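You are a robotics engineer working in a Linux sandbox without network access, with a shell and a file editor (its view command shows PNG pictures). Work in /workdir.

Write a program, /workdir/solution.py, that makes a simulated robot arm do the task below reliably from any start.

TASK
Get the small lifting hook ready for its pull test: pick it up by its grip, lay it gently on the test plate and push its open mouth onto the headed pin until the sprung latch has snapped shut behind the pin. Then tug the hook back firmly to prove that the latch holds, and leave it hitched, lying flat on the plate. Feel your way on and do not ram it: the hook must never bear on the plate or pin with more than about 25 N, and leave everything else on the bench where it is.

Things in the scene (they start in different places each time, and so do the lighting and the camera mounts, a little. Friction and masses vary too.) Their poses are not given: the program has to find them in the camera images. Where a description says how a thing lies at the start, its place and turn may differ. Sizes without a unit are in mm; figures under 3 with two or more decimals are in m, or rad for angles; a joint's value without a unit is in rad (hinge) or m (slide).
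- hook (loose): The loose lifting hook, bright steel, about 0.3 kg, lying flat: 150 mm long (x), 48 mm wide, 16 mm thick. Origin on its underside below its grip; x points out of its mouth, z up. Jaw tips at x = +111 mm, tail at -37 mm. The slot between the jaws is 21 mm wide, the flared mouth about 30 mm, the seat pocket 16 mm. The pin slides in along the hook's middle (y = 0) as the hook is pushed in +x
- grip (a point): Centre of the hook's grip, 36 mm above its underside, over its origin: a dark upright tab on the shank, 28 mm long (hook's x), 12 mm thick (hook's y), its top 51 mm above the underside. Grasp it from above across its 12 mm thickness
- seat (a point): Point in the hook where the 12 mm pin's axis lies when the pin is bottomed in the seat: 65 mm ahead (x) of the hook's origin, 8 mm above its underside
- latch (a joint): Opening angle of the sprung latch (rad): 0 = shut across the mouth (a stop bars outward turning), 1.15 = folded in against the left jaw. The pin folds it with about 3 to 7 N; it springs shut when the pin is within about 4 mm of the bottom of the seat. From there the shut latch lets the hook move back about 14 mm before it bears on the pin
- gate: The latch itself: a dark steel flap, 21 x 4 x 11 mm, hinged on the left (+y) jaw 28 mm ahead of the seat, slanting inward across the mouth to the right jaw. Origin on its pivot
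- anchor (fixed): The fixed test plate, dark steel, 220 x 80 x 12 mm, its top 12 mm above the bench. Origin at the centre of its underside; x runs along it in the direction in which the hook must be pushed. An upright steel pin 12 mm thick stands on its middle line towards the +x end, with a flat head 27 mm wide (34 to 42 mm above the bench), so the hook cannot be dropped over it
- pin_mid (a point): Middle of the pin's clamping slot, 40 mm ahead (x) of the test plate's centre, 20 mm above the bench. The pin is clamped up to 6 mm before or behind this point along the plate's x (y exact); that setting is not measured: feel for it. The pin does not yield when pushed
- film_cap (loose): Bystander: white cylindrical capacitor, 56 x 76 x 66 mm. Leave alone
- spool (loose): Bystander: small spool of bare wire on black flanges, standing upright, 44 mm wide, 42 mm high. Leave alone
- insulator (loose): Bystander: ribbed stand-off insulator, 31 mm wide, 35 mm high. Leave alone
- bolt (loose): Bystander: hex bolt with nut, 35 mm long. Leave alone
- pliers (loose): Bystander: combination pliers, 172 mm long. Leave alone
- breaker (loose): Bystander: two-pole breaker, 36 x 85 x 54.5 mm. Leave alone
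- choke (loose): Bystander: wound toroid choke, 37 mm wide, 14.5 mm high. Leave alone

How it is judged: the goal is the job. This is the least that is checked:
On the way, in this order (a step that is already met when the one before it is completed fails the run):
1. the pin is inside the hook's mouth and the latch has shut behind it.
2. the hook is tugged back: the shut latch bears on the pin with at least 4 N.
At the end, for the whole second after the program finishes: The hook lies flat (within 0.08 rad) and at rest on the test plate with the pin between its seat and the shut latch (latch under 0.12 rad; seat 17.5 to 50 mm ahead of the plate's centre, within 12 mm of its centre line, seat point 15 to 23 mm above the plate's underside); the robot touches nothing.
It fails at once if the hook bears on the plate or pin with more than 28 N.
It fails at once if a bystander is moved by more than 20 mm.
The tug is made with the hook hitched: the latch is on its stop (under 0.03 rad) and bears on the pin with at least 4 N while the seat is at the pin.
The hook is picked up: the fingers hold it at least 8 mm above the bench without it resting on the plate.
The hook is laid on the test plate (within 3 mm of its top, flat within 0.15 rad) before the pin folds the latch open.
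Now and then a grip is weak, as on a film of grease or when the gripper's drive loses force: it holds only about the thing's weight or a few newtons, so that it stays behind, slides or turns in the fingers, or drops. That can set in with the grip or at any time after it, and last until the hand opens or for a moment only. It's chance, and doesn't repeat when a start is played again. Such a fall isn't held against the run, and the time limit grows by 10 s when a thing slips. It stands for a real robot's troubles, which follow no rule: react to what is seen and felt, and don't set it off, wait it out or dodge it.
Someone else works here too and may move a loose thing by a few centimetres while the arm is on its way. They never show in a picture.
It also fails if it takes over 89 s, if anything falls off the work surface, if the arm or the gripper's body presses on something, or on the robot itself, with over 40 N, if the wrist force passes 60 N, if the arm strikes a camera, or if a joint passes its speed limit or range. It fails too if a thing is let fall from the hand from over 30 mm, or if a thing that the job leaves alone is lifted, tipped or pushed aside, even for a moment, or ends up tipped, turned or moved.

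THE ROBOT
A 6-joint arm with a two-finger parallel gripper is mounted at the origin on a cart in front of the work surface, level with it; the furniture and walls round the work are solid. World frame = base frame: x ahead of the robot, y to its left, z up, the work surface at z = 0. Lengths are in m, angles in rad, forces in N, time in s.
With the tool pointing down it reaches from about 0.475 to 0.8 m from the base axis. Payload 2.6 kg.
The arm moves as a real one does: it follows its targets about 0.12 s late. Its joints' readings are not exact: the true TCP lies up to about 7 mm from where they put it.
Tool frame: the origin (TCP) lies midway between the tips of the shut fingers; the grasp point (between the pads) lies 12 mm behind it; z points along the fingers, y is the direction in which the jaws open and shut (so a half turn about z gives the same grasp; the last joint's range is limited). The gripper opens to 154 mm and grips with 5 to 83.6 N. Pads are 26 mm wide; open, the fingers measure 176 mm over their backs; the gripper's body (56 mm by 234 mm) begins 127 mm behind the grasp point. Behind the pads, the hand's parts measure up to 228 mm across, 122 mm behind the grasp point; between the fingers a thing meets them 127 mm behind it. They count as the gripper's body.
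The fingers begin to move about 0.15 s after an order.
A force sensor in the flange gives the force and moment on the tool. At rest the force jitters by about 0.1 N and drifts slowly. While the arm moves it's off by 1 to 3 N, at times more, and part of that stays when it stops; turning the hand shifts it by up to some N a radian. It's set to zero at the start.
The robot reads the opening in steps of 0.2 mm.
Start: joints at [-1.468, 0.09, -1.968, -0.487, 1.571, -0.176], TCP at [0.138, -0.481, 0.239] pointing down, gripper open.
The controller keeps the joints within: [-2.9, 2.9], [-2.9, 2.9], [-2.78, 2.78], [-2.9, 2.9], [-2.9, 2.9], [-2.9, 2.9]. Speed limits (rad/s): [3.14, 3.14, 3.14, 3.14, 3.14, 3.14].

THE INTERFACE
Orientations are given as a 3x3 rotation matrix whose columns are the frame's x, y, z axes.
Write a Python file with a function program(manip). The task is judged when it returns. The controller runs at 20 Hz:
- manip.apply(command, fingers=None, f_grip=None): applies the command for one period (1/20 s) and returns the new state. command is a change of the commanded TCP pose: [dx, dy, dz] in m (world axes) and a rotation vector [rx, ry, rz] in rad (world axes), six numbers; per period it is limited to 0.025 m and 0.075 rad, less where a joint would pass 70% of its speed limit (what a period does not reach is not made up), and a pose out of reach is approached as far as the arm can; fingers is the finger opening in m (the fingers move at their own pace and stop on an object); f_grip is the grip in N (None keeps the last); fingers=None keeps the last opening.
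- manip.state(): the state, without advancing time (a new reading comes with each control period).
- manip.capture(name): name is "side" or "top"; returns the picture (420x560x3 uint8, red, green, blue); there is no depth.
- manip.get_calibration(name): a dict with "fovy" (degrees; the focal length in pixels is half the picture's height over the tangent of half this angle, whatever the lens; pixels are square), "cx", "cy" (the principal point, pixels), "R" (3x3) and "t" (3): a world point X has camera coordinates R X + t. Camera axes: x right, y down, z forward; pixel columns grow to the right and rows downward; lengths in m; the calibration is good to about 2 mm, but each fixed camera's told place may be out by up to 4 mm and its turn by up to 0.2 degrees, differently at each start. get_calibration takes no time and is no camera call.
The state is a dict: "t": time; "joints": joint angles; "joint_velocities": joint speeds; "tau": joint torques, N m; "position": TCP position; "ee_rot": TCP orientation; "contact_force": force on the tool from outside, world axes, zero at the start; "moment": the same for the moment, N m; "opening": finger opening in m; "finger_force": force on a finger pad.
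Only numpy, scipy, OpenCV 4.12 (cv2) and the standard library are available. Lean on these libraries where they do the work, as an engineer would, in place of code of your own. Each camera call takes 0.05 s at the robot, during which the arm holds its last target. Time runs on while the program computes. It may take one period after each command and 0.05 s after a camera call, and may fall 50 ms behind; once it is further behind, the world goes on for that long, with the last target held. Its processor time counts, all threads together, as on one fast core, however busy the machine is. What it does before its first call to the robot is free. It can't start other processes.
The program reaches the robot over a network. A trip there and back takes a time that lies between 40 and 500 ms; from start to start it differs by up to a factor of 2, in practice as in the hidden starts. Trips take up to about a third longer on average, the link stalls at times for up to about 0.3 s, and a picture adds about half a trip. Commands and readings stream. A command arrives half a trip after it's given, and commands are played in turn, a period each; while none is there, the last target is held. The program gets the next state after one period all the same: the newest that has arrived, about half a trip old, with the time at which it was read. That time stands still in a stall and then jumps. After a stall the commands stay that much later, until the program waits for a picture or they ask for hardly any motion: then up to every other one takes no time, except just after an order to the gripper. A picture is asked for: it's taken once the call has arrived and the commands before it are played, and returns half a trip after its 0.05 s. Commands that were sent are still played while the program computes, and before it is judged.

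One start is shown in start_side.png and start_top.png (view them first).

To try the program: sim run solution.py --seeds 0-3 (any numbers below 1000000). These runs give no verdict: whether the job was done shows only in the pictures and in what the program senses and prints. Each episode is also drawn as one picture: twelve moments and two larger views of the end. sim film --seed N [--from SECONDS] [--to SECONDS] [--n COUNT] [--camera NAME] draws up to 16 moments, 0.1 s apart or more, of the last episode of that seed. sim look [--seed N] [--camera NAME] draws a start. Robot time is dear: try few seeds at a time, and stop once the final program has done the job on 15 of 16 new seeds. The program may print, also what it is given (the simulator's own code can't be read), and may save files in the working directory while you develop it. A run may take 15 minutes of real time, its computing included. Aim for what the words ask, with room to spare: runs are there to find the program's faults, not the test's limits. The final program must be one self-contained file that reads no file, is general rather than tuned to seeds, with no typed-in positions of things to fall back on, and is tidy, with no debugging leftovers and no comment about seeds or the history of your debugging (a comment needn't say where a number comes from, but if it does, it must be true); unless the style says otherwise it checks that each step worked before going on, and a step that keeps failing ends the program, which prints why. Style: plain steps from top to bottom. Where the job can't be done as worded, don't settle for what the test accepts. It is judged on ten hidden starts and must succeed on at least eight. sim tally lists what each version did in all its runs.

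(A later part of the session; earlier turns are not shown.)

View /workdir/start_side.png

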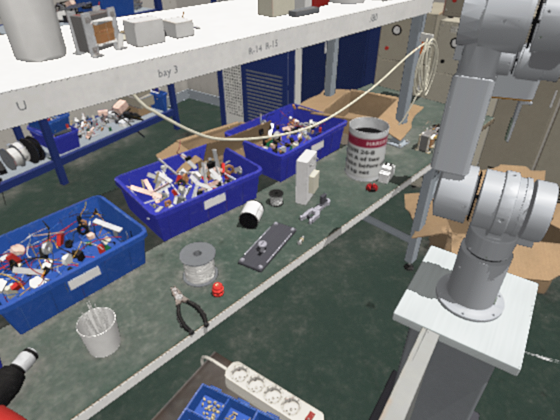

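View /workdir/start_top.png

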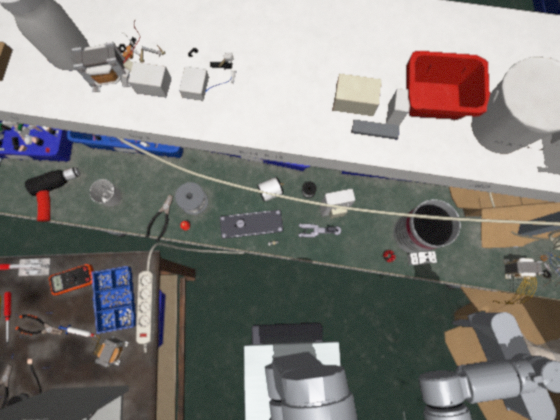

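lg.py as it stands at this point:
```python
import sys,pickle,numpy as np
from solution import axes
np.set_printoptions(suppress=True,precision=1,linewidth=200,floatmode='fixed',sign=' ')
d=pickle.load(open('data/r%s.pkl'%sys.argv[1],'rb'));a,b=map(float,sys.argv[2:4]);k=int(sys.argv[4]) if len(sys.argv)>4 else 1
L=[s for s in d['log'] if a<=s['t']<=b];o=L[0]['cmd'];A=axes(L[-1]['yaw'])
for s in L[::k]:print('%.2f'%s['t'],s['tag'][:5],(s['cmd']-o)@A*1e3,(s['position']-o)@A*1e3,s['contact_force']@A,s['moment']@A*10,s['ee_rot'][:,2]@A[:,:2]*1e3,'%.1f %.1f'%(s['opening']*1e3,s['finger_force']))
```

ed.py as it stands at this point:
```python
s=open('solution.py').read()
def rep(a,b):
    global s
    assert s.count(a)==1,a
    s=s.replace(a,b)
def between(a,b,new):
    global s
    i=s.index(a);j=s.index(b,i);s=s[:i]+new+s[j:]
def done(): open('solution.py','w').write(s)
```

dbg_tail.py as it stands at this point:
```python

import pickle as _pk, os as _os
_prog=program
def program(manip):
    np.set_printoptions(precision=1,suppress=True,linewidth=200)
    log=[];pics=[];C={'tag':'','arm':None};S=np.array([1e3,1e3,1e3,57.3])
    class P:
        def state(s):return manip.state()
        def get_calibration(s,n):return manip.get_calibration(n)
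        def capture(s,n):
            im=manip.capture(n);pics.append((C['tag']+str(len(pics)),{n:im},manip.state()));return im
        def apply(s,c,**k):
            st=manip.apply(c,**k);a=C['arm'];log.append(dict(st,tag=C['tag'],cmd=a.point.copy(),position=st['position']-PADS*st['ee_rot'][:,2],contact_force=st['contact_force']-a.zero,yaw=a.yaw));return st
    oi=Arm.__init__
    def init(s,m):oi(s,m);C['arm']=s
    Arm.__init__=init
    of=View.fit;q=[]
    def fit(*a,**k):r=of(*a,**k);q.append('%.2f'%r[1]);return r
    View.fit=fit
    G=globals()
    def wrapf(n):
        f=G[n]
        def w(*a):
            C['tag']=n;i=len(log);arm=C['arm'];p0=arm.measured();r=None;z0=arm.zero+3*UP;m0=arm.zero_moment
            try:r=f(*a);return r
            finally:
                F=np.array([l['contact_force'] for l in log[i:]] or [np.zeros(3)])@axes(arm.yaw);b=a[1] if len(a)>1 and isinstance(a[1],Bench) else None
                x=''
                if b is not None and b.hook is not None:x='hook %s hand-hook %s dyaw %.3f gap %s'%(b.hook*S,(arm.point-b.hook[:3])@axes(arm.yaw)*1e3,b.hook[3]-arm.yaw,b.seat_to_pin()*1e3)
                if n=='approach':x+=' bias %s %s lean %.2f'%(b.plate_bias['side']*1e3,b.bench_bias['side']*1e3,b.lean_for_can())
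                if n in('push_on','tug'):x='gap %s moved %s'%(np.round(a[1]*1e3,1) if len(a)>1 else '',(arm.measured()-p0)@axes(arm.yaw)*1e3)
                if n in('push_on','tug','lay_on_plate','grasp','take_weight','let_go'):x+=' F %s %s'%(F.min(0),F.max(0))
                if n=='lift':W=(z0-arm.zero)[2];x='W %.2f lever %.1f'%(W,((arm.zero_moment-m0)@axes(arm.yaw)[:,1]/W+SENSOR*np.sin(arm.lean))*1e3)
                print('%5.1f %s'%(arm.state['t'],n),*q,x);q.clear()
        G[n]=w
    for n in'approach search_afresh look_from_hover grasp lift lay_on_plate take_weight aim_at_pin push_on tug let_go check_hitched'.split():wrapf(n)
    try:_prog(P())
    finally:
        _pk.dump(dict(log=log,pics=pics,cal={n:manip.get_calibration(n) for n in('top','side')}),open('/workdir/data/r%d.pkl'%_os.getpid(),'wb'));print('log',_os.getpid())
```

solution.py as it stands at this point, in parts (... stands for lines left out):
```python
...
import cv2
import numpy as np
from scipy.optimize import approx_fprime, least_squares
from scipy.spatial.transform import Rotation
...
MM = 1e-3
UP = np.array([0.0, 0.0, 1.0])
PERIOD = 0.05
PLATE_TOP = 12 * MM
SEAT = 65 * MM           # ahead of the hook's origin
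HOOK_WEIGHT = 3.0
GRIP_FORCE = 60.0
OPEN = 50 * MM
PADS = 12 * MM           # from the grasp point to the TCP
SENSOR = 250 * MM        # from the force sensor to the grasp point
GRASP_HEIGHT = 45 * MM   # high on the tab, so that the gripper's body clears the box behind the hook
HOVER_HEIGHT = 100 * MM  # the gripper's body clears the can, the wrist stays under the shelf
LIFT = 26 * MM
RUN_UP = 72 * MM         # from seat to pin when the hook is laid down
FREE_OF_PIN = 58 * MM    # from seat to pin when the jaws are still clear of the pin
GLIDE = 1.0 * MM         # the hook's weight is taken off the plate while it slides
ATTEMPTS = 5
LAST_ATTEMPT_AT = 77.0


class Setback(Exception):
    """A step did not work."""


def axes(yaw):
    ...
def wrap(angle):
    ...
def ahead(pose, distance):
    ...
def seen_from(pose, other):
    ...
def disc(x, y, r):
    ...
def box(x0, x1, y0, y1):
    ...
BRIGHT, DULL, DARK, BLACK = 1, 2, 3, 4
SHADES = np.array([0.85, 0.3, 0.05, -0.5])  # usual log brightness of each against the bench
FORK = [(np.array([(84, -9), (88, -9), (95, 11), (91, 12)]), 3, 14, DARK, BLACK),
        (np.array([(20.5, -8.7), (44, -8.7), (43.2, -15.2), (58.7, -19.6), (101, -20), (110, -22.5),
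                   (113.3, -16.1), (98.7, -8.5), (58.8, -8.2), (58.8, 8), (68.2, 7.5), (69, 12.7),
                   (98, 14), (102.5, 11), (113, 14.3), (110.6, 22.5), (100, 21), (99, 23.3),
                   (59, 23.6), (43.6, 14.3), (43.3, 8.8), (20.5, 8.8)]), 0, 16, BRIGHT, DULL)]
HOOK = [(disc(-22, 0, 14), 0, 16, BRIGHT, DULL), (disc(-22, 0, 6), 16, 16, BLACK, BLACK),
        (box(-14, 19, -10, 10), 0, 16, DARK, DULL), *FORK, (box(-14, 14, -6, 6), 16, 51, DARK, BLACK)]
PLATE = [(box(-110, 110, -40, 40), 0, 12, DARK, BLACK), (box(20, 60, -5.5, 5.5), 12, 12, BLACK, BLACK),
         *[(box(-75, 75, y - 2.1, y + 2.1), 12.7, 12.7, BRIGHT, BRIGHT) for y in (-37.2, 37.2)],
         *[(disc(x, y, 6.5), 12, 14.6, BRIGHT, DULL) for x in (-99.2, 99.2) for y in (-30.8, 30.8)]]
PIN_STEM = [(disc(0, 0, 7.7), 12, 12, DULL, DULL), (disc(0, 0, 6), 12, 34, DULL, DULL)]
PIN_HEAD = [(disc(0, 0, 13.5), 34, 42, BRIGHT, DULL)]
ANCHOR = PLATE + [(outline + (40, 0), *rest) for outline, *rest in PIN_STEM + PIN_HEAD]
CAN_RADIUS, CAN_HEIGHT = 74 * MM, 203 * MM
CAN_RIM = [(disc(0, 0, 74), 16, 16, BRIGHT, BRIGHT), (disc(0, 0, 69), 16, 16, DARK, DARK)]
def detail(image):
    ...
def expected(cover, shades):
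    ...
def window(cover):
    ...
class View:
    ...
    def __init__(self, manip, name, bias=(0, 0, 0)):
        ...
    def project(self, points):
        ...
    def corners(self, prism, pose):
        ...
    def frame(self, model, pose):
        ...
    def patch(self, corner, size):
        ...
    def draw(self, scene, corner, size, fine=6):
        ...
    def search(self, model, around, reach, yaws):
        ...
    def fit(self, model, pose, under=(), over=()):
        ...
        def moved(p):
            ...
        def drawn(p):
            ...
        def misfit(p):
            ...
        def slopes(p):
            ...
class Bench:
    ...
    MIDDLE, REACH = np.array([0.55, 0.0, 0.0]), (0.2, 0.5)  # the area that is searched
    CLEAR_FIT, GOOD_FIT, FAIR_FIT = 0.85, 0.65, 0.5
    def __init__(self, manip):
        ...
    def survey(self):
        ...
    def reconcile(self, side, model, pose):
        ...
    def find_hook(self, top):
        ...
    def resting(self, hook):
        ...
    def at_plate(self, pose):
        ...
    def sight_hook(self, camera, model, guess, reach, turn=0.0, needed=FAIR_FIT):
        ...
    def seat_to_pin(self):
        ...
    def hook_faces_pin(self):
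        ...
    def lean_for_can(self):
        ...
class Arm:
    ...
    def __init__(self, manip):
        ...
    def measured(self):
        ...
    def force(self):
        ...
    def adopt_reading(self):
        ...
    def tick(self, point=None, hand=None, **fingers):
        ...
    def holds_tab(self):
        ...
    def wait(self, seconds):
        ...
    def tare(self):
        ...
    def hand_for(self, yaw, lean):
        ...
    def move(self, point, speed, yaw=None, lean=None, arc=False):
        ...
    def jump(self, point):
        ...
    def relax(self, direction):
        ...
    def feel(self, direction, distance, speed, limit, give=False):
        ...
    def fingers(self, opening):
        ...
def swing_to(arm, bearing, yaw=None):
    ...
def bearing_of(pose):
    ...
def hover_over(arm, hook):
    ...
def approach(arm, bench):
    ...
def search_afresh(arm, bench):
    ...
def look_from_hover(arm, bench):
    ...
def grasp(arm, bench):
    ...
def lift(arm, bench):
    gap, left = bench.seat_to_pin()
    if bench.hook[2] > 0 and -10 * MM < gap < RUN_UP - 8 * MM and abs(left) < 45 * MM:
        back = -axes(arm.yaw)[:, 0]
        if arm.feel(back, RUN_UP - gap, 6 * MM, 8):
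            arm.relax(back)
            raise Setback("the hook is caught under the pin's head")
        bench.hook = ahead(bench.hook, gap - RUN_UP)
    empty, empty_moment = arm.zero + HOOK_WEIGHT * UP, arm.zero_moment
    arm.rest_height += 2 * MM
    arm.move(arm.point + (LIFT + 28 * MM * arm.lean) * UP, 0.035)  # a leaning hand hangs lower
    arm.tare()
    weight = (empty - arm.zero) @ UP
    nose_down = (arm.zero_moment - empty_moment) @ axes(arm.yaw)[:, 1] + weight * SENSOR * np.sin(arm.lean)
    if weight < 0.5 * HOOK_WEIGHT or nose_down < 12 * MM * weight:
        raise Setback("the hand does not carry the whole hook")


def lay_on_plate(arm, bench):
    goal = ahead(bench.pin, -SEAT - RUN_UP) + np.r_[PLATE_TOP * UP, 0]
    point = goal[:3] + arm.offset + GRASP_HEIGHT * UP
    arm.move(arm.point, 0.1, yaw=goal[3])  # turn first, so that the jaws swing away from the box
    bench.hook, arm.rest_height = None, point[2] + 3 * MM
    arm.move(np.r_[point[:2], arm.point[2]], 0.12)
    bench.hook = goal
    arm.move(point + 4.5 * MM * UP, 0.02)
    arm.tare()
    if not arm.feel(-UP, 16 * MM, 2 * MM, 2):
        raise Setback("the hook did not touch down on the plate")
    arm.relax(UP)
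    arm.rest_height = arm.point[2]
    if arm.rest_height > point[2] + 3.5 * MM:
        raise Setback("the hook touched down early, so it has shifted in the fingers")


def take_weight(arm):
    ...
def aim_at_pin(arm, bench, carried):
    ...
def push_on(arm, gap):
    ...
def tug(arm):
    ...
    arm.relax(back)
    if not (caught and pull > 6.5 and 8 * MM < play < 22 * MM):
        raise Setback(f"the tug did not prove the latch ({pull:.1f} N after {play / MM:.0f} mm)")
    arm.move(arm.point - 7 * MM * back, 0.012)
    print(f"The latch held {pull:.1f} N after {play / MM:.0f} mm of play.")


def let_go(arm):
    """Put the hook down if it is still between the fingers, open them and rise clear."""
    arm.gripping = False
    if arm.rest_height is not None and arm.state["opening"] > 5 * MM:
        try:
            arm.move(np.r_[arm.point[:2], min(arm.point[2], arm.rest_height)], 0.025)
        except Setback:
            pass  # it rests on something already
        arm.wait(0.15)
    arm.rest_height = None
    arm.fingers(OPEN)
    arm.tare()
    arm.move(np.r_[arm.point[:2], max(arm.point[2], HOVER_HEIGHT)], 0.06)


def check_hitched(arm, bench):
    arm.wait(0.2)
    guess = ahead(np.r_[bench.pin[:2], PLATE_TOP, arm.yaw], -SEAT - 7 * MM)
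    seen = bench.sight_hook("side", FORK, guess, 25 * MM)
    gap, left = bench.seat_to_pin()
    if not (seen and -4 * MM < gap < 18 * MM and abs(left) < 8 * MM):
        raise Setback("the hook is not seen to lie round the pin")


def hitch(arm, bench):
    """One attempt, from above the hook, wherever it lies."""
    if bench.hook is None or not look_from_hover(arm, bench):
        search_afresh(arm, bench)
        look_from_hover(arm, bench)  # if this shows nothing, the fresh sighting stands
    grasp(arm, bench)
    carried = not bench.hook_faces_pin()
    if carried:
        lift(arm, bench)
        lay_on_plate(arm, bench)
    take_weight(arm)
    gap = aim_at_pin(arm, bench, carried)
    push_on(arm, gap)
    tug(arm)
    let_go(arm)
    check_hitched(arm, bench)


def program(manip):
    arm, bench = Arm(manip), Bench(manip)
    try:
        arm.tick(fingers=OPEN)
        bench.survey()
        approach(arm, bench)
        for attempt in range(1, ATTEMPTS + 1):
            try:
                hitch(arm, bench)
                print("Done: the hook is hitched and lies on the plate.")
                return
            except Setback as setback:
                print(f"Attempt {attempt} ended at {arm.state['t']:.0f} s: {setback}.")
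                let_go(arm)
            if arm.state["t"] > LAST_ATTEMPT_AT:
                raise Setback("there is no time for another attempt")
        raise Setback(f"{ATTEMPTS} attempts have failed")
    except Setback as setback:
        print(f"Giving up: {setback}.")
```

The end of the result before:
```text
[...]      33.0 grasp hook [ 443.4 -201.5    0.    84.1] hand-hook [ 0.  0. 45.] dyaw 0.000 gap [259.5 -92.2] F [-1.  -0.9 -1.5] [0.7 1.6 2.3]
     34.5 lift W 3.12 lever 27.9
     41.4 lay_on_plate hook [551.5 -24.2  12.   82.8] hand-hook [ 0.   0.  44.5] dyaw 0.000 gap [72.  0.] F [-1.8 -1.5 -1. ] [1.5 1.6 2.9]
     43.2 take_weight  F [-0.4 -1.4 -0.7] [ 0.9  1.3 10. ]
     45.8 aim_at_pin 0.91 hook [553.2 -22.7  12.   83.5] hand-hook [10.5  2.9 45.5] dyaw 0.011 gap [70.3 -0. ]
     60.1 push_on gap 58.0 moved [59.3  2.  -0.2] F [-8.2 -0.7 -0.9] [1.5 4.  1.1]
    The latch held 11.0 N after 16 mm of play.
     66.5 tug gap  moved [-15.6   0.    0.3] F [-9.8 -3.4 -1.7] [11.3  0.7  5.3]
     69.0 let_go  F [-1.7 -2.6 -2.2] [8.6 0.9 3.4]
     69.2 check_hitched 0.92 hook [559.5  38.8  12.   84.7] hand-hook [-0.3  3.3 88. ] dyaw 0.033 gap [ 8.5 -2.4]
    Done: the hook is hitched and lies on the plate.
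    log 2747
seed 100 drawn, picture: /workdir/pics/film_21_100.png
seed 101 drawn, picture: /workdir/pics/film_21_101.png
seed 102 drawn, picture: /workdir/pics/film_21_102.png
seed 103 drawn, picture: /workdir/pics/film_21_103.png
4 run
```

```bash
cd /workdir; python3 lg.py 2747 8.1 9.6 2;echo; python3 lg.py 2747 17.4 20.5 2; echo; python3 lg.py 2747 25.3 26.5 2; echo; python3 lg.py 2749 9.2 12 2
```

```text
8.11 grasp [ 0.0  0.0  0.0] [-0.9 -0.0 -0.0] [ 0.0  0.0 -0.1] [ 0.5  0.5  0.5] [ 0.4 -0.0] 49.9 0.0
8.22 grasp [ 0.0  0.0  0.0] [-0.9 -0.0 -0.0] [-0.1 -0.1 -0.1] [ 0.2  0.5  0.4] [ 0.4 -0.0] 49.7 0.0
8.29 grasp [ 0.0  0.0  0.0] [-0.9 -0.0 -0.0] [ 0.0 -0.2 -0.2] [ 0.3  0.5  0.4] [ 0.4 -0.0] 40.0 0.0
8.42 grasp [ 0.0  0.0  0.0] [-0.9  0.1 -0.0] [-2.5 -1.9 -4.8] [-9.1  2.8 -0.2] [ 0.2  0.2] 11.7 59.7
8.53 grasp [ 0.0  0.0  0.0] [-0.9  0.1 -0.1] [-0.2 -0.3 -1.0] [-0.4  1.1  0.4] [ 0.4  0.3] 11.7 59.9
8.61 grasp [ 0.0  0.0  0.0] [-0.9  0.1 -0.1] [-0.5  0.0 -0.3] [ 1.0  0.8 -0.1] [ 0.4  0.3] 11.7 60.0
8.72 grasp [ 0.0  0.0  0.0] [-0.8  0.1 -0.1] [-0.2  0.2 -0.6] [ 0.8  0.4  0.5] [ 0.5  0.2] 12.0 6.5
8.82 let_g [ 0.0  0.0  0.0] [-0.8  0.1 -0.1] [ 0.1  0.1 -0.5] [ 0.8  0.4  0.5] [ 0.5  0.2] 12.0 6.3
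8.93 let_g [ 0.0  0.0  0.0] [-0.8  0.1 -0.1] [-0.1 -0.0 -0.7] [ 0.7  0.5  0.5] [ 0.5  0.2] 12.0 6.3
9.01 let_g [ 0.0  0.0  0.0] [-0.8  0.1 -0.1] [-0.1 -0.1 -0.5] [ 0.7  0.5  0.5] [ 0.5  0.2] 12.0 6.3
9.10 let_g [ 0.0  0.0  0.0] [-0.8  0.1 -0.1] [-0.0  0.1 -0.5] [ 0.8  0.5  0.5] [ 0.5  0.2] 12.0 6.3
9.22 let_g [ 0.0  0.0  0.0] [-0.8  0.1 -0.1] [-0.1 -0.2 -0.5] [ 0.7  0.4  0.5] [ 0.5  0.2] 12.0 6.3
9.31 let_g [ 0.0  0.0  0.0] [-0.8  0.1 -0.1] [-0.0 -0.2 -0.6] [ 0.7  0.4  0.4] [ 0.5  0.2] 12.0 6.3
9.42 let_g [ 0.0  0.0  0.0] [-0.8  0.1 -0.1] [-0.1  0.1 -0.5] [ 0.8  0.4  0.5] [ 0.5  0.2] 12.0 6.3
9.50 let_g [ 0.0  0.0  0.0] [-0.8  0.1 -0.1] [-0.1  0.0 -0.5] [ 0.7  0.4  0.4] [ 0.5  0.2] 12.0 6.3

17.41 lift [ 0.0  0.0  0.0] [-0.1  0.4 -0.2] [ 0.1  0.1 -0.2] [ 0.7  1.0  0.3] [-0.8  1.2] 11.7 59.9
17.52 lay_o [ 0.0  0.0  0.0] [-0.2  0.3 -0.2] [ 0.3  0.1  0.3] [ 0.7  0.9  0.4] [-0.9  1.0] 11.7 59.9
17.62 lay_o [ 0.0  0.0  0.0] [-0.2  0.2 -0.2] [ 0.1  0.1  0.3] [ 0.8  1.0  0.4] [-0.9  0.9] 11.7 59.9
17.72 lay_o [ 0.0  0.0  0.0] [-0.2  0.2 -0.2] [ 0.2 -0.0  0.3] [ 0.7  1.0  0.3] [-1.0  0.9] 11.7 59.9
17.83 lay_o [ 0.0  0.0  0.0] [-0.2  0.2 -0.1] [ 0.3  0.2  0.0] [ 0.6  1.1  0.3] [-1.0  0.9] 11.7 59.9
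17.93 lay_o [ 0.0  0.0  0.0] [-0.0  0.1 -0.1] [ 1.5  0.2  0.8] [ 0.3 -1.6 -0.0] [-0.4  0.3] 11.7 35.2
18.02 let_g [ 0.0  0.0 -0.2] [-0.0  0.4 -0.4] [ 0.8 -0.4 -0.2] [-0.5 -3.4  0.1] [ 0.6  0.9] 11.5 60.0
18.12 let_g [ 0.0  0.0 -1.5] [-0.3  0.0  0.1] [ 0.1  0.4  0.1] [ 0.3  1.7  0.2] [-1.5  0.4] 11.5 60.0
18.15 let_g [ 0.0  0.0 -3.8] [-0.4  0.2  0.1] [-0.6  0.8  0.3] [ 1.2  0.9  0.2] [-1.2  0.6] 11.5 60.0
18.15 let_g [ 0.0  0.0 -6.8] [-0.4  0.2  0.1] [-0.6  0.8  0.3] [ 1.2  0.9  0.2] [-1.2  0.6] 11.5 60.0
18.43 let_g [  0.0   0.0 -10.2] [-0.4  0.0  0.2] [ 0.3 -0.2  0.3] [ 0.6  1.2  0.2] [-1.4  0.2] 11.5 60.0
18.50 let_g [  0.0   0.0 -13.8] [-0.2  0.0  0.2] [ 0.5 -0.6  0.6] [ 0.5  0.5  0.3] [-1.1  0.2] 11.5 60.0
18.62 let_g [  0.0   0.0 -17.2] [-0.6 -0.7  0.4] [ 0.4  0.2  1.1] [ 0.9  0.7  0.2] [-2.6 -2.2] 11.5 60.0
18.73 let_g [  0.0   0.0 -20.3] [-1.2 -1.6 -1.8] [ 0.3  0.6  0.8] [ 0.9  1.0  0.3] [-3.4 -3.6] 11.5 60.0
18.82 let_g [  0.0   0.0 -22.5] [-1.4 -2.2 -4.4] [ 0.4 -0.2  0.4] [ 0.7  0.4  0.2] [-3.4 -4.0] 11.5 60.0
18.93 let_g [  0.0   0.0 -23.8] [-1.3 -2.4 -8.7] [ 0.9  0.3  0.9] [ 0.4  0.9 -0.1] [-2.8 -4.4] 11.5 60.0
19.02 let_g [  0.0   0.0 -24.0] [ -1.4  -2.7 -11.2] [-0.5  1.2  9.1] [ 5.2 -2.8  1.2] [-3.2 -6.3] 11.5 60.1
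19.11 let_g [  0.0   0.0 -24.0] [ -2.0  -3.3 -13.8] [-2.0  0.0 10.3] [ 2.6 -0.6  0.5] [-4.7 -8.4] 11.5 60.0
19.23 let_g [  0.0   0.0 -24.0] [ -1.9  -3.5 -17.5] [-1.7 -0.1 10.8] [ 1.3 -0.8  0.1] [-4.5 -8.6] 11.5 60.0
19.32 let_g [  0.0   0.0 -24.0] [ -1.8  -3.4 -19.7] [-0.9 -0.1 10.7] [ 1.2 -1.1 -0.0] [-4.2 -8.4] 11.5 60.0
19.43 let_g [  0.0   0.0 -24.0] [ -1.8  -3.4 -21.1] [-1.7 -0.1 10.1] [ 0.9 -1.3 -0.1] [-4.1 -8.2] 11.5 60.0
19.52 let_g [  0.0   0.0 -24.0] [ -1.8  -3.5 -21.4] [-1.6 -0.0 10.9] [ 2.0 -2.3  0.3] [-4.2 -8.6] 11.5 60.0
19.62 let_g [  0.0   0.0 -24.0] [ -0.9  -2.3 -22.6] [ 1.0  0.2  3.3] [ 0.3 -0.9  0.2] [-2.3 -5.2] 17.0 0.0
19.73 let_g [  0.0   0.0 -24.0] [ -0.7  -1.4 -23.2] [ 0.4 -0.6  3.1] [ 0.3  0.5  0.2] [-1.9 -3.5] 41.9 0.0
19.82 let_g [  0.0   0.0 -24.0] [ -0.4  -1.0 -23.4] [ 0.3 -0.7  3.1] [ 0.5  0.2  0.3] [-1.4 -2.7] 48.9 0.0
19.92 let_g [  0.0   0.0 -24.0] [ -0.3  -0.9 -23.5] [ 0.4 -0.8  3.4] [ 0.4 -0.0  0.3] [-1.2 -2.5] 49.9 0.0
20.03 let_g [  0.0   0.0 -24.0] [ -0.3  -0.8 -23.6] [ 0.5 -0.4  3.0] [ 0.4  0.1  0.3] [-1.1 -2.3] 49.9 0.0
20.12 let_g [  0.0   0.0 -24.0] [ -0.2  -0.7 -23.6] [ 0.4 -0.6  3.2] [ 0.4  0.3  0.3] [-1.1 -2.1] 49.9 0.0
20.23 let_g [  0.0   0.0 -24.0] [ -0.2  -0.6 -23.6] [ 0.2 -0.5  3.2] [ 0.3  0.1  0.3] [-1.0 -2.1] 49.9 0.0
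20.33 let_g [  0.0   0.0 -24.0] [ -0.2  -0.6 -23.7] [ 0.4 -0.7  3.1] [ 0.4  0.2  0.3] [-1.0 -2.0] 49.9 0.0
20.43 let_g [  0.0   0.0 -24.0] [ -0.2  -0.6 -23.7] [ 0.2 -0.9  3.2] [ 0.3  0.2  0.4] [-1.0 -2.0] 49.9 0.0

25.31 grasp [ 0.0  0.0  0.0] [-0.4 -0.1  0.3] [ 0.1 -0.1  0.1] [ 0.4  0.2  0.3] [-1.1 -0.4] 49.9 0.0
25.38 grasp [ 0.0  0.0  0.0] [-0.4 -0.1  0.3] [-0.2  0.1 -0.1] [ 0.4  0.3  0.1] [-1.1 -0.3] 43.2 0.0
25.51 grasp [ 0.0  0.0  0.0] [-0.6  0.2  0.2] [-1.5  1.7  0.2] [ 3.1  2.3  0.3] [-1.8  0.4] 12.9 0.3
25.59 grasp [ 0.0  0.0  0.0] [-0.3  0.1  0.2] [ 1.0  0.0 -0.5] [-0.1  0.3  0.0] [-0.9  0.1] 11.7 59.9
25.70 grasp [ 0.0  0.0  0.0] [-0.3  0.0  0.2] [ 0.3  0.2 -0.9] [ 0.4  0.1  0.0] [-0.9  0.0] 11.7 59.9
25.81 grasp [ 0.0  0.0  0.0] [-0.4  0.1  0.2] [ 0.2  0.2 -0.4] [ 1.5  0.3  0.1] [-1.1  0.1] 12.0 8.6
25.85 let_g [ 0.0  0.0  0.0] [-0.4  0.1  0.2] [ 0.4  0.5  0.0] [ 1.8 -0.2  0.1] [-1.0  0.1] 12.0 8.2
26.00 let_g [ 0.0  0.0  0.0] [-0.4  0.1  0.2] [ 0.5  0.5 -0.3] [ 1.6  0.2  0.1] [-1.1  0.1] 12.0 8.2
26.11 let_g [ 0.0  0.0  0.0] [-0.4  0.1  0.2] [ 0.3  0.4 -0.5] [ 1.6  0.1  0.1] [-1.1  0.1] 12.0 8.2
26.21 let_g [ 0.0  0.0  0.0] [-0.4  0.1  0.2] [ 0.1  0.5 -0.2] [ 1.6  0.1  0.1] [-1.1  0.1] 12.0 8.2
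26.30 let_g [ 0.0  0.0  0.0] [-0.4  0.1  0.2] [ 0.6  0.4 -0.3] [ 1.6  0.1  0.1] [-1.1  0.1] 12.0 8.2
26.40 let_g [ 0.0  0.0  0.0] [-0.4  0.1  0.2] [ 0.3  0.5 -0.3] [ 1.6  0.0  0.0] [-1.0  0.1] 12.0 8.2
26.50 let_g [ 0.0  0.0  0.0] [-0.4  0.1  0.2] [ 0.6  0.3 -0.3] [ 1.6  0.1  0.1] [-1.0  0.1] 12.0 8.2

9.22 lift [ 0.0  0.0  0.0] [ 0.2 -0.1 -0.4] [ 0.3  0.1  2.5] [ 1.2 -0.2  0.2] [ 0.7 -0.1] 11.7 59.8
9.32 lift [ 0.0  0.0  2.4] [ 0.2 -0.1 -0.4] [ 0.2  0.1  2.2] [ 1.3 -0.2  0.2] [ 0.7 -0.1] 11.7 59.8
9.42 lift [ 0.0  0.0  6.4] [ 0.2 -0.1 -0.4] [ 0.2  0.1  2.4] [ 1.2 -0.2  0.2] [ 0.7 -0.1] 11.7 59.8
9.52 lift [  0.0   0.0  11.4] [ 0.2 -0.1 -0.4] [ 0.5  0.1  2.4] [ 1.2 -0.2  0.2] [ 0.7 -0.1] 11.7 59.8
9.59 lift [  0.0   0.0  16.5] [ 0.2 -0.1 -0.4] [ 0.4  0.1  2.1] [ 1.2 -0.2  0.1] [ 0.7 -0.1] 11.7 59.8
9.66 lift [  0.0   0.0  21.1] [ 0.2 -0.1 -0.4] [ 0.1  0.2  2.3] [ 1.2 -0.1  0.2] [ 0.7 -0.1] 11.7 59.8
9.77 lift [  0.0   0.0  24.4] [ 0.4  1.1 -0.3] [ 0.0 -0.0 -0.7] [-0.6  1.0 -0.2] [ 1.7  3.5] 11.7 59.8
9.92 let_g [  0.0   0.0  25.7] [ 0.9  2.1  6.7] [ 0.4  0.4  0.9] [-0.1 -0.2 -0.0] [ 2.4  4.7] 11.7 40.7
10.00 let_g [  0.0   0.0  25.0] [  1.1   3.4  10.8] [-0.3 -0.1 -0.6] [ 0.9  1.1  0.1] [ 2.6  6.9] 11.7 60.0
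10.07 let_g [  0.0   0.0  23.2] [  1.4   3.5  14.3] [ 0.4  1.1 -0.8] [ 1.2 -0.1  0.1] [ 3.0  7.0] 11.7 60.0
10.22 let_g [  0.0   0.0  20.5] [  0.5   0.6  22.7] [ 0.7  0.4 -0.2] [ 0.2  0.6  0.1] [ 0.8  0.5] 11.7 60.0
10.31 let_g [  0.0   0.0  17.2] [  0.1   0.5  24.7] [-0.2  0.7 -0.4] [ 0.8  1.6  0.1] [ 0.4  0.4] 11.7 60.0
10.40 let_g [  0.0   0.0  13.7] [  0.3   0.4  24.9] [ 0.6  0.4 -0.4] [ 0.3  0.8  0.1] [ 0.7  0.4] 11.7 60.0
10.52 let_g [  0.0   0.0  10.1] [  0.2   0.3  24.9] [ 0.0 -0.5 -0.1] [ 0.4  1.0  0.0] [ 0.6  0.3] 11.7 60.0
10.62 let_g [ 0.0  0.0  6.9] [-0.1 -0.7 23.8] [ 0.7  0.0  0.1] [ 0.1  1.1  0.0] [-0.2 -2.2] 11.7 60.0
10.72 let_g [ 0.0  0.0  4.2] [-0.3 -1.3 20.2] [ 0.2 -0.1 -0.0] [ 0.7  1.0  0.0] [-0.4 -2.9] 11.7 60.0
10.82 let_g [ 0.0  0.0  2.3] [-0.6 -2.1 16.8] [-0.2 -0.0  0.2] [ 0.9  1.3  0.1] [-0.8 -3.7] 11.7 60.0
10.92 let_g [ 0.0  0.0  1.7] [-0.8 -2.8 13.3] [ 0.2 -0.0  0.9] [-0.2  1.1  0.1] [-1.1 -5.1] 11.7 60.0
11.02 let_g [ 0.0  0.0  1.7] [-0.4 -1.4  8.7] [ 0.2  0.5  0.2] [ 1.1  1.0  0.1] [-0.2 -2.1] 11.7 60.0
11.10 let_g [ 0.0  0.0  1.7] [-0.2 -1.2  6.2] [-0.1  1.1  4.2] [ 4.7 -2.3  1.1] [ 0.3 -2.3] 11.7 60.0
11.18 let_g [ 0.0  0.0  1.7] [-0.4 -2.1  5.2] [-0.4  1.3  7.6] [ 6.4 -4.3  1.6] [-0.2 -5.1] 11.7 60.1
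11.32 let_g [ 0.0  0.0  1.7] [-0.6 -2.6  4.1] [-1.4  1.7 10.5] [ 6.9 -4.9  1.6] [-0.7 -6.8] 11.7 60.1
11.42 let_g [ 0.0  0.0  1.7] [-0.7 -2.7  4.0] [-1.4  1.1 10.2] [ 6.1 -4.3  1.5] [-0.9 -7.1] 11.7 60.1
11.53 let_g [ 0.0  0.0  1.7] [-0.7 -2.7  4.0] [-0.9  1.2 10.2] [ 6.8 -4.6  1.6] [-0.9 -7.2] 11.7 60.1
11.59 let_g [ 0.0  0.0  1.7] [-0.2 -1.7  2.9] [ 1.0 -0.0  2.0] [ 1.0 -1.1  0.1] [-0.2 -4.1] 18.6 0.0
11.72 let_g [ 0.0  0.0  1.7] [-0.2 -1.0  2.2] [ 0.0 -0.4  2.4] [ 0.7 -0.0  0.0] [-0.1 -2.7] 45.3 0.0
11.81 let_g [ 0.0  0.0  1.7] [-0.0 -0.9  2.1] [ 0.4  0.3  2.9] [ 0.7 -0.1  0.1] [ 0.0 -2.4] 49.2 0.0
11.89 let_g [ 0.0  0.0  1.7] [-0.1 -0.8  2.1] [-0.1  0.0  2.5] [ 0.7  0.1  0.1] [ 0.0 -2.3] 49.9 0.0
11.99 let_g [ 0.0  0.0  1.7] [-0.0 -0.7  2.0] [ 0.2  0.1  2.8] [ 0.6 -0.1  0.1] [ 0.1 -2.2] 49.9 0.0
```

```bash
cd /workdir; cat > nz.py <<'E'
import pickle,glob,numpy as np
from solution import axes
np.set_printoptions(precision=2,suppress=True,linewidth=200)
for f in sorted(glob.glob('data/r2[67]*.pkl')):
    L=[s for s in pickle.load(open(f,'rb'))['log'] if s['tag']=='lay_on_plate' and s['cmd'][2]>.0695]
    M=np.array([s['moment']@s['ee_rot'][:,1] for s in L]);F=np.array([s['contact_force'] for s in L]);M=M-M[0]
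    print(f,len(L),'My range',M.min().round(2),M.max().round(2),'step',np.abs(np.diff(M)).max().round(2),'F',F.min(0),F.max(0))
    if '2746' in f or '2625' in f:print(M[::2],F[::2,2])
E
python3 nz.py
```

```text
data/r2625.pkl 92 My range -0.18 0.23 step 0.36 F [-2.39 -2.85 -1.76] [1.31 0.77 2.36]
[ 0.    0.01 -0.    0.    0.03 -0.11  0.05  0.01 -0.02 -0.02 -0.06  0.06 -0.08  0.08 -0.18 -0.03 -0.09 -0.07 -0.06 -0.13  0.17  0.09 -0.11 -0.06  0.01 -0.03 -0.01 -0.02 -0.11 -0.02 -0.05 -0.05  0.03
 -0.08 -0.05 -0.07 -0.08 -0.08 -0.09 -0.09 -0.16 -0.08 -0.11 -0.07 -0.04 -0.04] [-0.04  0.01 -0.03 -0.2  -0.09 -0.68  0.96  0.96  0.55  1.27  0.8   1.41 -1.06  0.31  0.97  0.03  1.24  0.14  0.19 -0.08  2.36  1.21 -0.47  0.22 -0.22  0.17  0.27  0.12 -1.12  0.21 -0.77  0.08  0.1
  0.55  0.09  0.63  1.24  1.69  0.71  1.11 -0.15  1.56  0.32  0.25  0.63  0.55]
data/r2628.pkl 63 My range -0.11 0.13 step 0.17 F [-2.06 -1.18 -1.33] [0.43 1.85 2.51]
data/r2629.pkl 94 My range -0.16 0.09 step 0.22 F [-1.75 -2.35 -2.47] [1.68 0.67 1.69]
data/r2631.pkl 46 My range -0.07 0.27 step 0.2 F [-1.61 -2.02 -1.07] [1.98 1.16 1.85]
data/r2746.pkl 46 My range -0.1 0.26 step 0.18 F [-2.37 -2.24 -0.7 ] [0.31 0.82 1.69]
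[ 0.   -0.   -0.   -0.01 -0.   -0.02  0.02 -0.01  0.   -0.01 -0.02 -0.01  0.26  0.01  0.07  0.03 -0.02 -0.02 -0.02 -0.03 -0.03 -0.06 -0.08] [-0.08  0.07  0.19  0.   -0.09 -0.21  0.57  1.25  1.09  0.87  0.7   0.39  0.85  1.12  1.07  0.63 -0.51  0.18 -0.    0.05  1.59  1.69 -0.2 ]
data/r2747.pkl 53 My range -0.26 0.11 step 0.26 F [-1.58 -1.84 -0.76] [1.38 1.58 2.4 ]
data/r2749.pkl 46 My range -0.02 0.3 step 0.19 F [-0.99 -2.45 -1.14] [1.47 1.   1.23]
data/r2750.pkl 46 My range -0.17 0.3 step 0.25 F [-1.57 -2.76 -1.  ] [0.59 2.2  1.93]
```

```bash
cd /workdir; python3 - <<'E'
from ed import *
rep("LIFT = 26 * MM\n","LIFT = 24 * MM           # for weighing and turning the hook\nCARRY = 38 * MM          # higher, so that jaws that have drooped to the bench still clear the plate\n")
rep("ATTEMPTS = 5\nLAST_ATTEMPT_AT = 77.0\n","ATTEMPTS = 6\n")
rep("arm.rest_height += 2 * MM","arm.rest_height += 4 * MM")
between("    bench.hook, arm.rest_height = None","    arm.relax(UP)",'''    height = max(arm.point[2], GRASP_HEIGHT + CARRY)
    arm.move(np.r_[arm.point[:2], height], 0.035)
    bench.hook, arm.rest_height = None, point[2] + 6 * MM  # a slip from here on may leave it anywhere
    arm.move(np.r_[point[:2], height], 0.12)
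    bench.hook = goal
    arm.move(point + 11 * MM * UP, 0.025)
    arm.tare()
    if not (arm.feel(-UP, 8 * MM, 4.5 * MM, 2.5) or arm.feel(-UP, 14 * MM, 2 * MM, 2)):
        raise Setback("the hook did not touch down on the plate")
''')
rep('''    let_go(arm)
    check_hitched(arm, bench)
''','''    let_go(arm)
''')
rep('raise Setback("the hook is not seen to lie round the pin")','raise Setback("the latch held, but the last picture does not show the hook round the pin")')
between("def program","XXXX" if 0 else "    except Setback as setback:\n        print(f\"Giving",'''def program(manip):
    arm, bench = Arm(manip), Bench(manip)
    try:
        arm.tick(fingers=OPEN)
        bench.survey()
        approach(arm, bench)
        for attempt in range(1, ATTEMPTS + 1):
            try:
                hitch(arm, bench)
                break
            except Setback as setback:
                print(f"Attempt {attempt} ended at {arm.state['t']:.0f} s: {setback}.")
                let_go(arm)
        else:
            raise Setback(f"{ATTEMPTS} attempts have failed")
        check_hitched(arm, bench)
        print("Done: the hook is hitched and lies on the plate.")
''')
rep('print(f"Giving up: {setback}.")','print(f"Stopped: {setback}.")')
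done()
d=open('dbg_tail.py').read()
d=d.replace("            st=manip.apply(c,**k);a=C['arm'];","""            a=C['arm'];C['n']=C.get('n',0)+1 if C.get('lt')==C['tag'] else 0;C['lt']=C['tag']
            if 'fingers' in k:C['fake']=False
            if FAULT and not C.get('done') and C['tag']==FAULT[0] and FAULT[1](a,C['n']):
                k=dict(fingers=FAULT[2]);C['done']=1;C['fake']=FAULT[2]<.015;C['left']=FAULT[3];print('   FAULT at',a.state['t'],a.point*1e3)
            elif C.get('left'):
                C['left']-=1
                if not C['left']:k=dict(fingers=0.)
            st=manip.apply(c,**k)
            if C.get('fake') and st['opening']>.009:st=dict(st,finger_force=60.)
            """)
open('dbg_tail.py','w').write(d)
E
cat > go.sh <<'E'
f=dbg$3.py; (cat solution.py; echo "FAULT=${2:-None}"; cat dbg_tail.py) > $f; sim run $f --seeds $1
E
sh go.sh 104 "('push_on',lambda a,n:n>110,.0126,0)" a; sh go.sh 105 "('lay_on_plate',lambda a,n:a.point[1]>-.11,.025,0)" b;  sh go.sh 106 "('tug',lambda a,n:n>40,.0126,0)" c; sh go.sh 107 "('lay_on_plate',lambda a,n:a.point[2]>.0825,.0126,2)" d
```

```text
seed 104: ran (81.07 s, 1.41 s of it while the program computed)
  peaks (forces smoothed over 0.04 s; joint_speed as a share of its limit): {'wrist_N': 12.49, 'joint_speed': 0.33}
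  printed:
      4.8 approach 0.83 0.66 0.92 0.85 0.91 0.84 hook [ 468.5 -228.8    0.    71.3] hand-hook [  0.   0. 100.] dyaw 0.000 gap [353.   40.5] bias [1.2 1.3 0. ] [0.5 0.7 0. ] lean 0.00
      6.1 look_from_hover 0.87 hook [ 468.2 -228.3    0.    70.7] hand-hook [ -2.3  -1.3 103.8] dyaw -0.011 gap [352.2  44.6]
      9.8 grasp hook [ 468.2 -228.3    0.    70.7] hand-hook [ 0.  0. 45.] dyaw 0.000 gap [352.2  44.6] F [-1.8 -0.4 -0.7] [0.2 1.4 1.3]
    Attempt 1 ended at 10 s: the fingers have no firm hold of the grip.
     12.8 let_go  F [-0.9 -1.  -1.2] [0.5 1.2 0.3]
     14.1 look_from_hover 0.87 hook [ 469.1 -228.2    0.    71.5] hand-hook [-0.3  0.9 99.5] dyaw 0.015 gap [352.4  39.3]
     17.9 grasp hook [ 469.1 -228.2    0.    71.5] hand-hook [ 0.  0. 45.] dyaw 0.000 gap [352.4  39.3] F [-0.7 -0.9 -1. ] [0.9 0.6 1.4]
     19.5 lift W 2.97 lever 32.8
     28.6 lay_on_plate hook [545.3  44.4  12.   82.1] hand-hook [ 0.  0. 45.] dyaw 0.000 gap [72. -0.] F [-2.2 -1.9 -1.4] [2.  0.9 3.9]
     30.1 take_weight  F [-0.1 -1.3 -0.9] [ 0.7  1.9 10.3]
     33.2 aim_at_pin 0.75 hook [542.   43.2  12.   80.6] hand-hook [16.9 -3.7 46. ] dyaw -0.027 gap [73.7  0.6]
       FAULT at 38.7333 [551.8  86.9  58. ]
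     50.3 push_on gap 58.0 moved [70.4  0.1 -0. ] F [-3.5 -0.7 -0.6] [0.6 1.6 3.3]
    Attempt 2 ended at 50 s: the seat was not felt.
     53.0 let_go  F [-0.3 -0.8  0.2] [0.4 0.4 3.6]
     54.5 look_from_hover 0.71 hook [552.4  83.4  12.   84.6] hand-hook [45.8  1.1 88. ] dyaw 0.043 gap [32.4 -2.6]
     58.2 grasp hook [552.4  83.4  12.   84.6] hand-hook [-0.1 -2.3 45. ] dyaw 0.000 gap [32.4 -2.6] F [-1.3 -1.  -1.4] [1.5 1.  2.9]
     59.7 take_weight  F [-1.6 -1.5 -0.5] [0.3 0.6 4.5]
     60.0 aim_at_pin 0.82 hook [553.5  84.5  12.   85.5] hand-hook [-1.3 -1.3 46. ] dyaw 0.016 gap [31.2 -3.1]
     69.5 push_on gap 31.2 moved [31.1 -0.4 -1.5] F [-8.9 -0.8 -0.5] [1.  3.3 2.8]
    The latch held 11.9 N after 15 mm of play.
     75.8 tug gap  moved [-15.4  -1.    1.4] F [-11.7  -4.3  -1.6] [11.9  2.9  4.6]
     78.6 let_go  F [-0.8 -3.  -2.9] [11.3  0.6  3.2]
     78.8 check_hitched 0.79 hook [555.4 106.5  12.   84.7] hand-hook [-0.4 -1.4 88. ] dyaw 0.002 gap [ 9.2 -2. ]
    Done: the hook is hitched and lies on the plate.
    log 2902
seed 104 drawn, picture: /workdir/pics/film_22_104.png
1 run
seed 105: ran (75.28 s, 1.46 s of it while the program computed)
  peaks (forces smoothed over 0.04 s; joint_speed as a share of its limit): {'wrist_N': 12.02, 'joint_speed': 0.42}; upsets: ['hook was moved 29 mm at 3.3 s']
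  printed:
      4.1 approach 0.84 0.72 0.94 0.91 0.97 0.91 hook [ 452.3 -276.2    0.    54.5] hand-hook [  0.   0. 100.] dyaw 0.000 gap [352.2 154.6] bias [-2.8 -6.8  0. ] [-1.8 -7.   0. ] lean 0.05
      5.3 look_from_hover 0.95 hook [ 474.4 -257.6    0.    54.6] hand-hook [-29.6   5.8 103.7] dyaw 0.001 gap [324.4 161.5]
      8.8 grasp hook [ 474.4 -257.6    0.    54.6] hand-hook [ 0.  0. 45.] dyaw 0.000 gap [324.4 161.5] F [-1.6 -3.8 -3.1] [0.7 0.2 2.1]
     10.3 lift W 4.07 lever 22.5
       FAULT at 12.8083 [ 523.7 -103.5   83. ]
     13.6 lay_on_plate  F [-0.4 -0.6 -1.6] [2.4 3.4 5.8]
    Attempt 1 ended at 14 s: the grip gave way.
     16.7 let_go  F [-0.3 -1.  -2.7] [2.1 1.9 6.8]
     21.4 approach 0.93 hook [537.2 -79.4   0.   85.6] hand-hook [  0.   0. 100.] dyaw 0.000 gap [169.5 -13.4] bias [-2.8 -6.8  0. ] [-1.8 -7.   0. ] lean 0.00
     21.4 search_afresh hook [537.2 -79.4   0.   85.6] hand-hook [  0.   0. 100.] dyaw 0.000 gap [169.5 -13.4]
     23.3 look_from_hover 0.85 0.80 hook [538.7 -91.8   0.   83.4] hand-hook [12.1  2.4 99.8] dyaw -0.038 gap [181.9  -1.7]
     26.7 grasp hook [538.7 -91.8   0.   83.4] hand-hook [ 0.  0. 45.] dyaw 0.000 gap [181.9  -1.7] F [-5.  -3.2 -4.1] [1.1 0.6 1.5]
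     28.2 lift W 3.92 lever 34.2
     35.8 lay_on_plate hook [562.   16.4  12.   87.2] hand-hook [ 0.   0.  43.9] dyaw 0.000 gap [72.  0.] F [-2.5 -1.6 -1.4] [1.5 1.4 2.8]
     37.3 take_weight  F [-0.5 -1.6 -0.6] [0.6 1.  8.7]
     37.9 aim_at_pin 0.84 hook [570.   17.4  12.   83.2] hand-hook [-1.3  8.  44.9] dyaw -0.069 gap [69.8 17.3]
    Attempt 2 ended at 38 s: the hook is not flat in the fingers.
     41.2 let_go  F [-0.4 -0.5 -1.6] [0.8 1.2 4.1]
     42.5 look_from_hover 0.84 hook [568.5  28.   12.   89. ] hand-hook [-11.2   6.2  87.7] dyaw 0.031 gap [60.3  2. ]
     45.8 grasp hook [568.5  28.   12.   89. ] hand-hook [ 0.  0. 45.] dyaw 0.000 gap [60.3  2. ] F [-0.9 -2.2 -1.3] [1.4 1.3 2. ]
     47.0 take_weight  F [-0.4 -1.  -0.9] [ 0.2 -0.1  3.9]
     49.5 aim_at_pin 0.90 hook [573.   29.1  12.   88.3] hand-hook [-0.9 14.4 46. ] dyaw 0.020 gap [59.  8.]
     64.2 push_on gap 58.0 moved [60.1  2.7  0.2] F [-8.4 -1.1 -0.6] [2.4 4.6 2. ]
    The latch held 10.8 N after 16 mm of play.
     70.4 tug gap  moved [-15.6  -0.6   0.8] F [-10.3  -3.1  -1.4] [10.9  2.2  4.2]
     73.0 let_go  F [-1.3 -2.5 -2. ] [10.4  0.7  4.9]
     73.2 check_hitched 0.92 hook [563.2  79.5  12.   87.9] hand-hook [ 0.5  5.  88. ] dyaw 0.012 gap [ 8.9 -2.8]
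    Done: the hook is hitched and lies on the plate.
    log 2925
seed 105 drawn, picture: /workdir/pics/film_23_105.png
1 run
seed 106: ran (67.24 s, 0.97 s of it while the program computed)
  peaks (forces smoothed over 0.04 s; joint_speed as a share of its limit): {'wrist_N': 11.68, 'joint_speed': 0.36}
  printed:
      3.9 approach 0.86 0.75 0.96 0.87 0.95 0.79 hook [ 424.8 -244.6    0.    66.2] hand-hook [  0.   0. 100.] dyaw 0.000 gap [285.5  15.8] bias [3.1 1.1 0. ] [3.3 0.1 0. ] lean 0.00
      4.9 look_from_hover 0.97 hook [ 425.  -245.3    0.    66.7] hand-hook [ -1.6  -0.9 104.1] dyaw 0.009 gap [286.1  13.3]
      8.1 grasp hook [ 425.  -245.3    0.    66.7] hand-hook [ 0.  0. 45.] dyaw 0.000 gap [286.1  13.3] F [-0.4 -2.5 -1.5] [0.8 2.8 5. ]
      9.6 lift W 3.22 lever 38.7
     17.9 lay_on_plate hook [544.1 -54.4  12.   86.8] hand-hook [ 0.   0.  44.1] dyaw 0.000 gap [72.  0.] F [-2.  -0.8 -1. ] [1.4 2.4 2.6]
     19.4 take_weight  F [-0.5 -1.6 -0.8] [0.9 1.3 7.7]
     21.8 aim_at_pin 0.87 hook [545.7 -52.6  12.   88.4] hand-hook [10.1  1.3 45.1] dyaw 0.029 gap [70.  -2.5]
     35.8 push_on gap 58.0 moved [58.9  2.5  0.1] F [-8.5 -0.6 -0.5] [2.4 3.7 3.7]
       FAULT at 37.8083 [545.8   8.6  57.2]
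     43.6 tug gap  moved [-27.8   0.   -0.1] F [-10.2  -1.9   0.2] [1.2 0.8 4.2]
    Attempt 1 ended at 44 s: the tug did not prove the latch (0.3 N after 28 mm).
     46.2 let_go  F [-0.8 -1.  -2.4] [0.6 1.2 3.4]
     47.3 look_from_hover 0.85 hook [549.2   9.9  12.   89.4] hand-hook [-21.    3.6  87.2] dyaw 0.046 gap [ 7.4 -1.9]
     50.3 grasp hook [549.2   9.9  12.   89.4] hand-hook [ 0.1  1.7 45. ] dyaw 0.000 gap [ 7.4 -1.9] F [-2.2 -1.3 -1.1] [1.1 0.9 1.4]
     51.5 take_weight  F [-0.2 -2.8 -0.9] [0.5 0.4 4.5]
     51.8 aim_at_pin 0.86 hook [550.    9.2  12.   90.2] hand-hook [ 0.8  2.4 46. ] dyaw 0.015 gap [ 8.1 -2.2]
     56.2 push_on gap 8.1 moved [ 7.5 -0.9 -0.8] F [-8.3 -0.9 -0.6] [1.1 0.9 2.1]
    The latch held 10.8 N after 15 mm of play.
     62.6 tug gap  moved [-15.3  -0.3  -0. ] F [-9.7 -3.2 -2.2] [11.   1.   2.4]
     65.2 let_go  F [-0.7 -2.5 -1.7] [7.4 0.8 3. ]
     65.3 check_hitched 0.88 hook [549.6   8.4  12.   89.7] hand-hook [ 1.4  1.9 88. ] dyaw 0.005 gap [ 9.  -1.9]
    Done: the hook is hitched and lies on the plate.
    log 2947
seed 106 drawn, picture: /workdir/pics/film_24_106.png
1 run
seed 107: ran (67.28 s, 1.34 s of it while the program computed)
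  peaks (forces smoothed over 0.04 s; joint_speed as a share of its limit): {'wrist_N': 12.42, 'joint_speed': 0.28}
  printed:
      4.5 approach 0.93 0.80 0.98 0.93 0.97 0.94 hook [ 498.1 -162.1    0.    95.8] hand-hook [  0.   0. 100.] dyaw 0.000 gap [228.3 -99. ] bias [1.2 4.4 0. ] [1.9 4.  0. ] lean 0.00
      5.6 look_from_hover 0.89 hook [ 500.6 -161.6    0.    97.5] hand-hook [ -2.3   2.6 103.7] dyaw 0.031 gap [ 225.  -105.3]
      8.8 grasp hook [ 500.6 -161.6    0.    97.5] hand-hook [ 0.  0. 45.] dyaw 0.000 gap [ 225.  -105.3] F [-2.9 -1.4 -3.3] [1.  1.  1.3]
     10.3 lift W 4.23 lever 37.8
       FAULT at 11.025 [ 500.6 -161.6   83. ]
     11.6 lay_on_plate  F [-2.8 -0.9 -1. ] [0.5 1.1 4.2]
    Attempt 1 ended at 12 s: the grip gave way.
     13.4 let_go  F [-1.7 -0.3 -0.2] [2.  1.8 4.4]
     17.9 approach 0.98 hook [ 503.7 -166.7    0.    83.5] hand-hook [  0.   0. 100.] dyaw 0.000 gap [246.7 -28.4] bias [1.2 4.4 0. ] [1.9 4.  0. ] lean 0.00
     17.9 search_afresh hook [ 503.7 -166.7    0.    83.5] hand-hook [  0.   0. 100.] dyaw 0.000 gap [246.7 -28.4]
     19.0 look_from_hover 0.91 hook [ 505.  -164.9    0.    83.9] hand-hook [-2.1  1.2 99.9] dyaw 0.007 gap [244.5 -29.3]
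     22.3 grasp hook [ 505.  -164.9    0.    83.9] hand-hook [ 0.  0. 45.] dyaw 0.000 gap [244.5 -29.3] F [-0.5 -2.2 -2.1] [1.2 1.5 1.5]
    Attempt 2 ended at 22 s: the fingers have no firm hold of the grip.
     25.1 let_go  F [-1.3 -0.7 -1.3] [1.7 1.3 0.7]
     26.2 look_from_hover 0.91 hook [ 511.6 -165.3    0.    84.9] hand-hook [-0.1  6.6 99.7] dyaw 0.017 gap [243.8 -28. ]
     29.5 grasp hook [ 511.6 -165.3    0.    84.9] hand-hook [ 0.  0. 45.] dyaw 0.000 gap [243.8 -28. ] F [-0.5 -1.4 -4.4] [2.  1.9 3.2]
     30.9 lift W 4.01 lever 37.0
     38.8 lay_on_plate hook [553.4   3.4  12.   84.3] hand-hook [ 0.  0. 45.] dyaw 0.000 gap [72. -0.] F [-1.4 -2.  -1. ] [1.8 1.1 2.8]
     40.1 take_weight  F [-0.3 -1.4 -0.4] [0.8 1.4 8.6]
     42.7 aim_at_pin 0.91 hook [558.6   3.   12.   85.1] hand-hook [13.4  9.5 46. ] dyaw 0.014 gap [72.   3.3]
     56.2 push_on gap 58.0 moved [57.1  1.9  0.2] F [-8.8 -1.5 -0.8] [2.4 4.3 1.6]
    The latch held 10.5 N after 15 mm of play.
     62.6 tug gap  moved [-15.3  -0.4   1.1] F [-9.7 -3.3 -1.7] [11.   1.   3.9]
     65.2 let_go  F [-0.6 -2.7 -1.9] [7.6 0.7 4.3]
     65.3 check_hitched 0.88 hook [558.1  66.4  12.   85.2] hand-hook [-1.   5.1 88. ] dyaw 0.015 gap [ 8.8 -2.8]
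    Done: the hook is hitched and lies on the plate.
    log 2970
seed 107 drawn, picture: /workdir/pics/film_25_107.png
1 run
```

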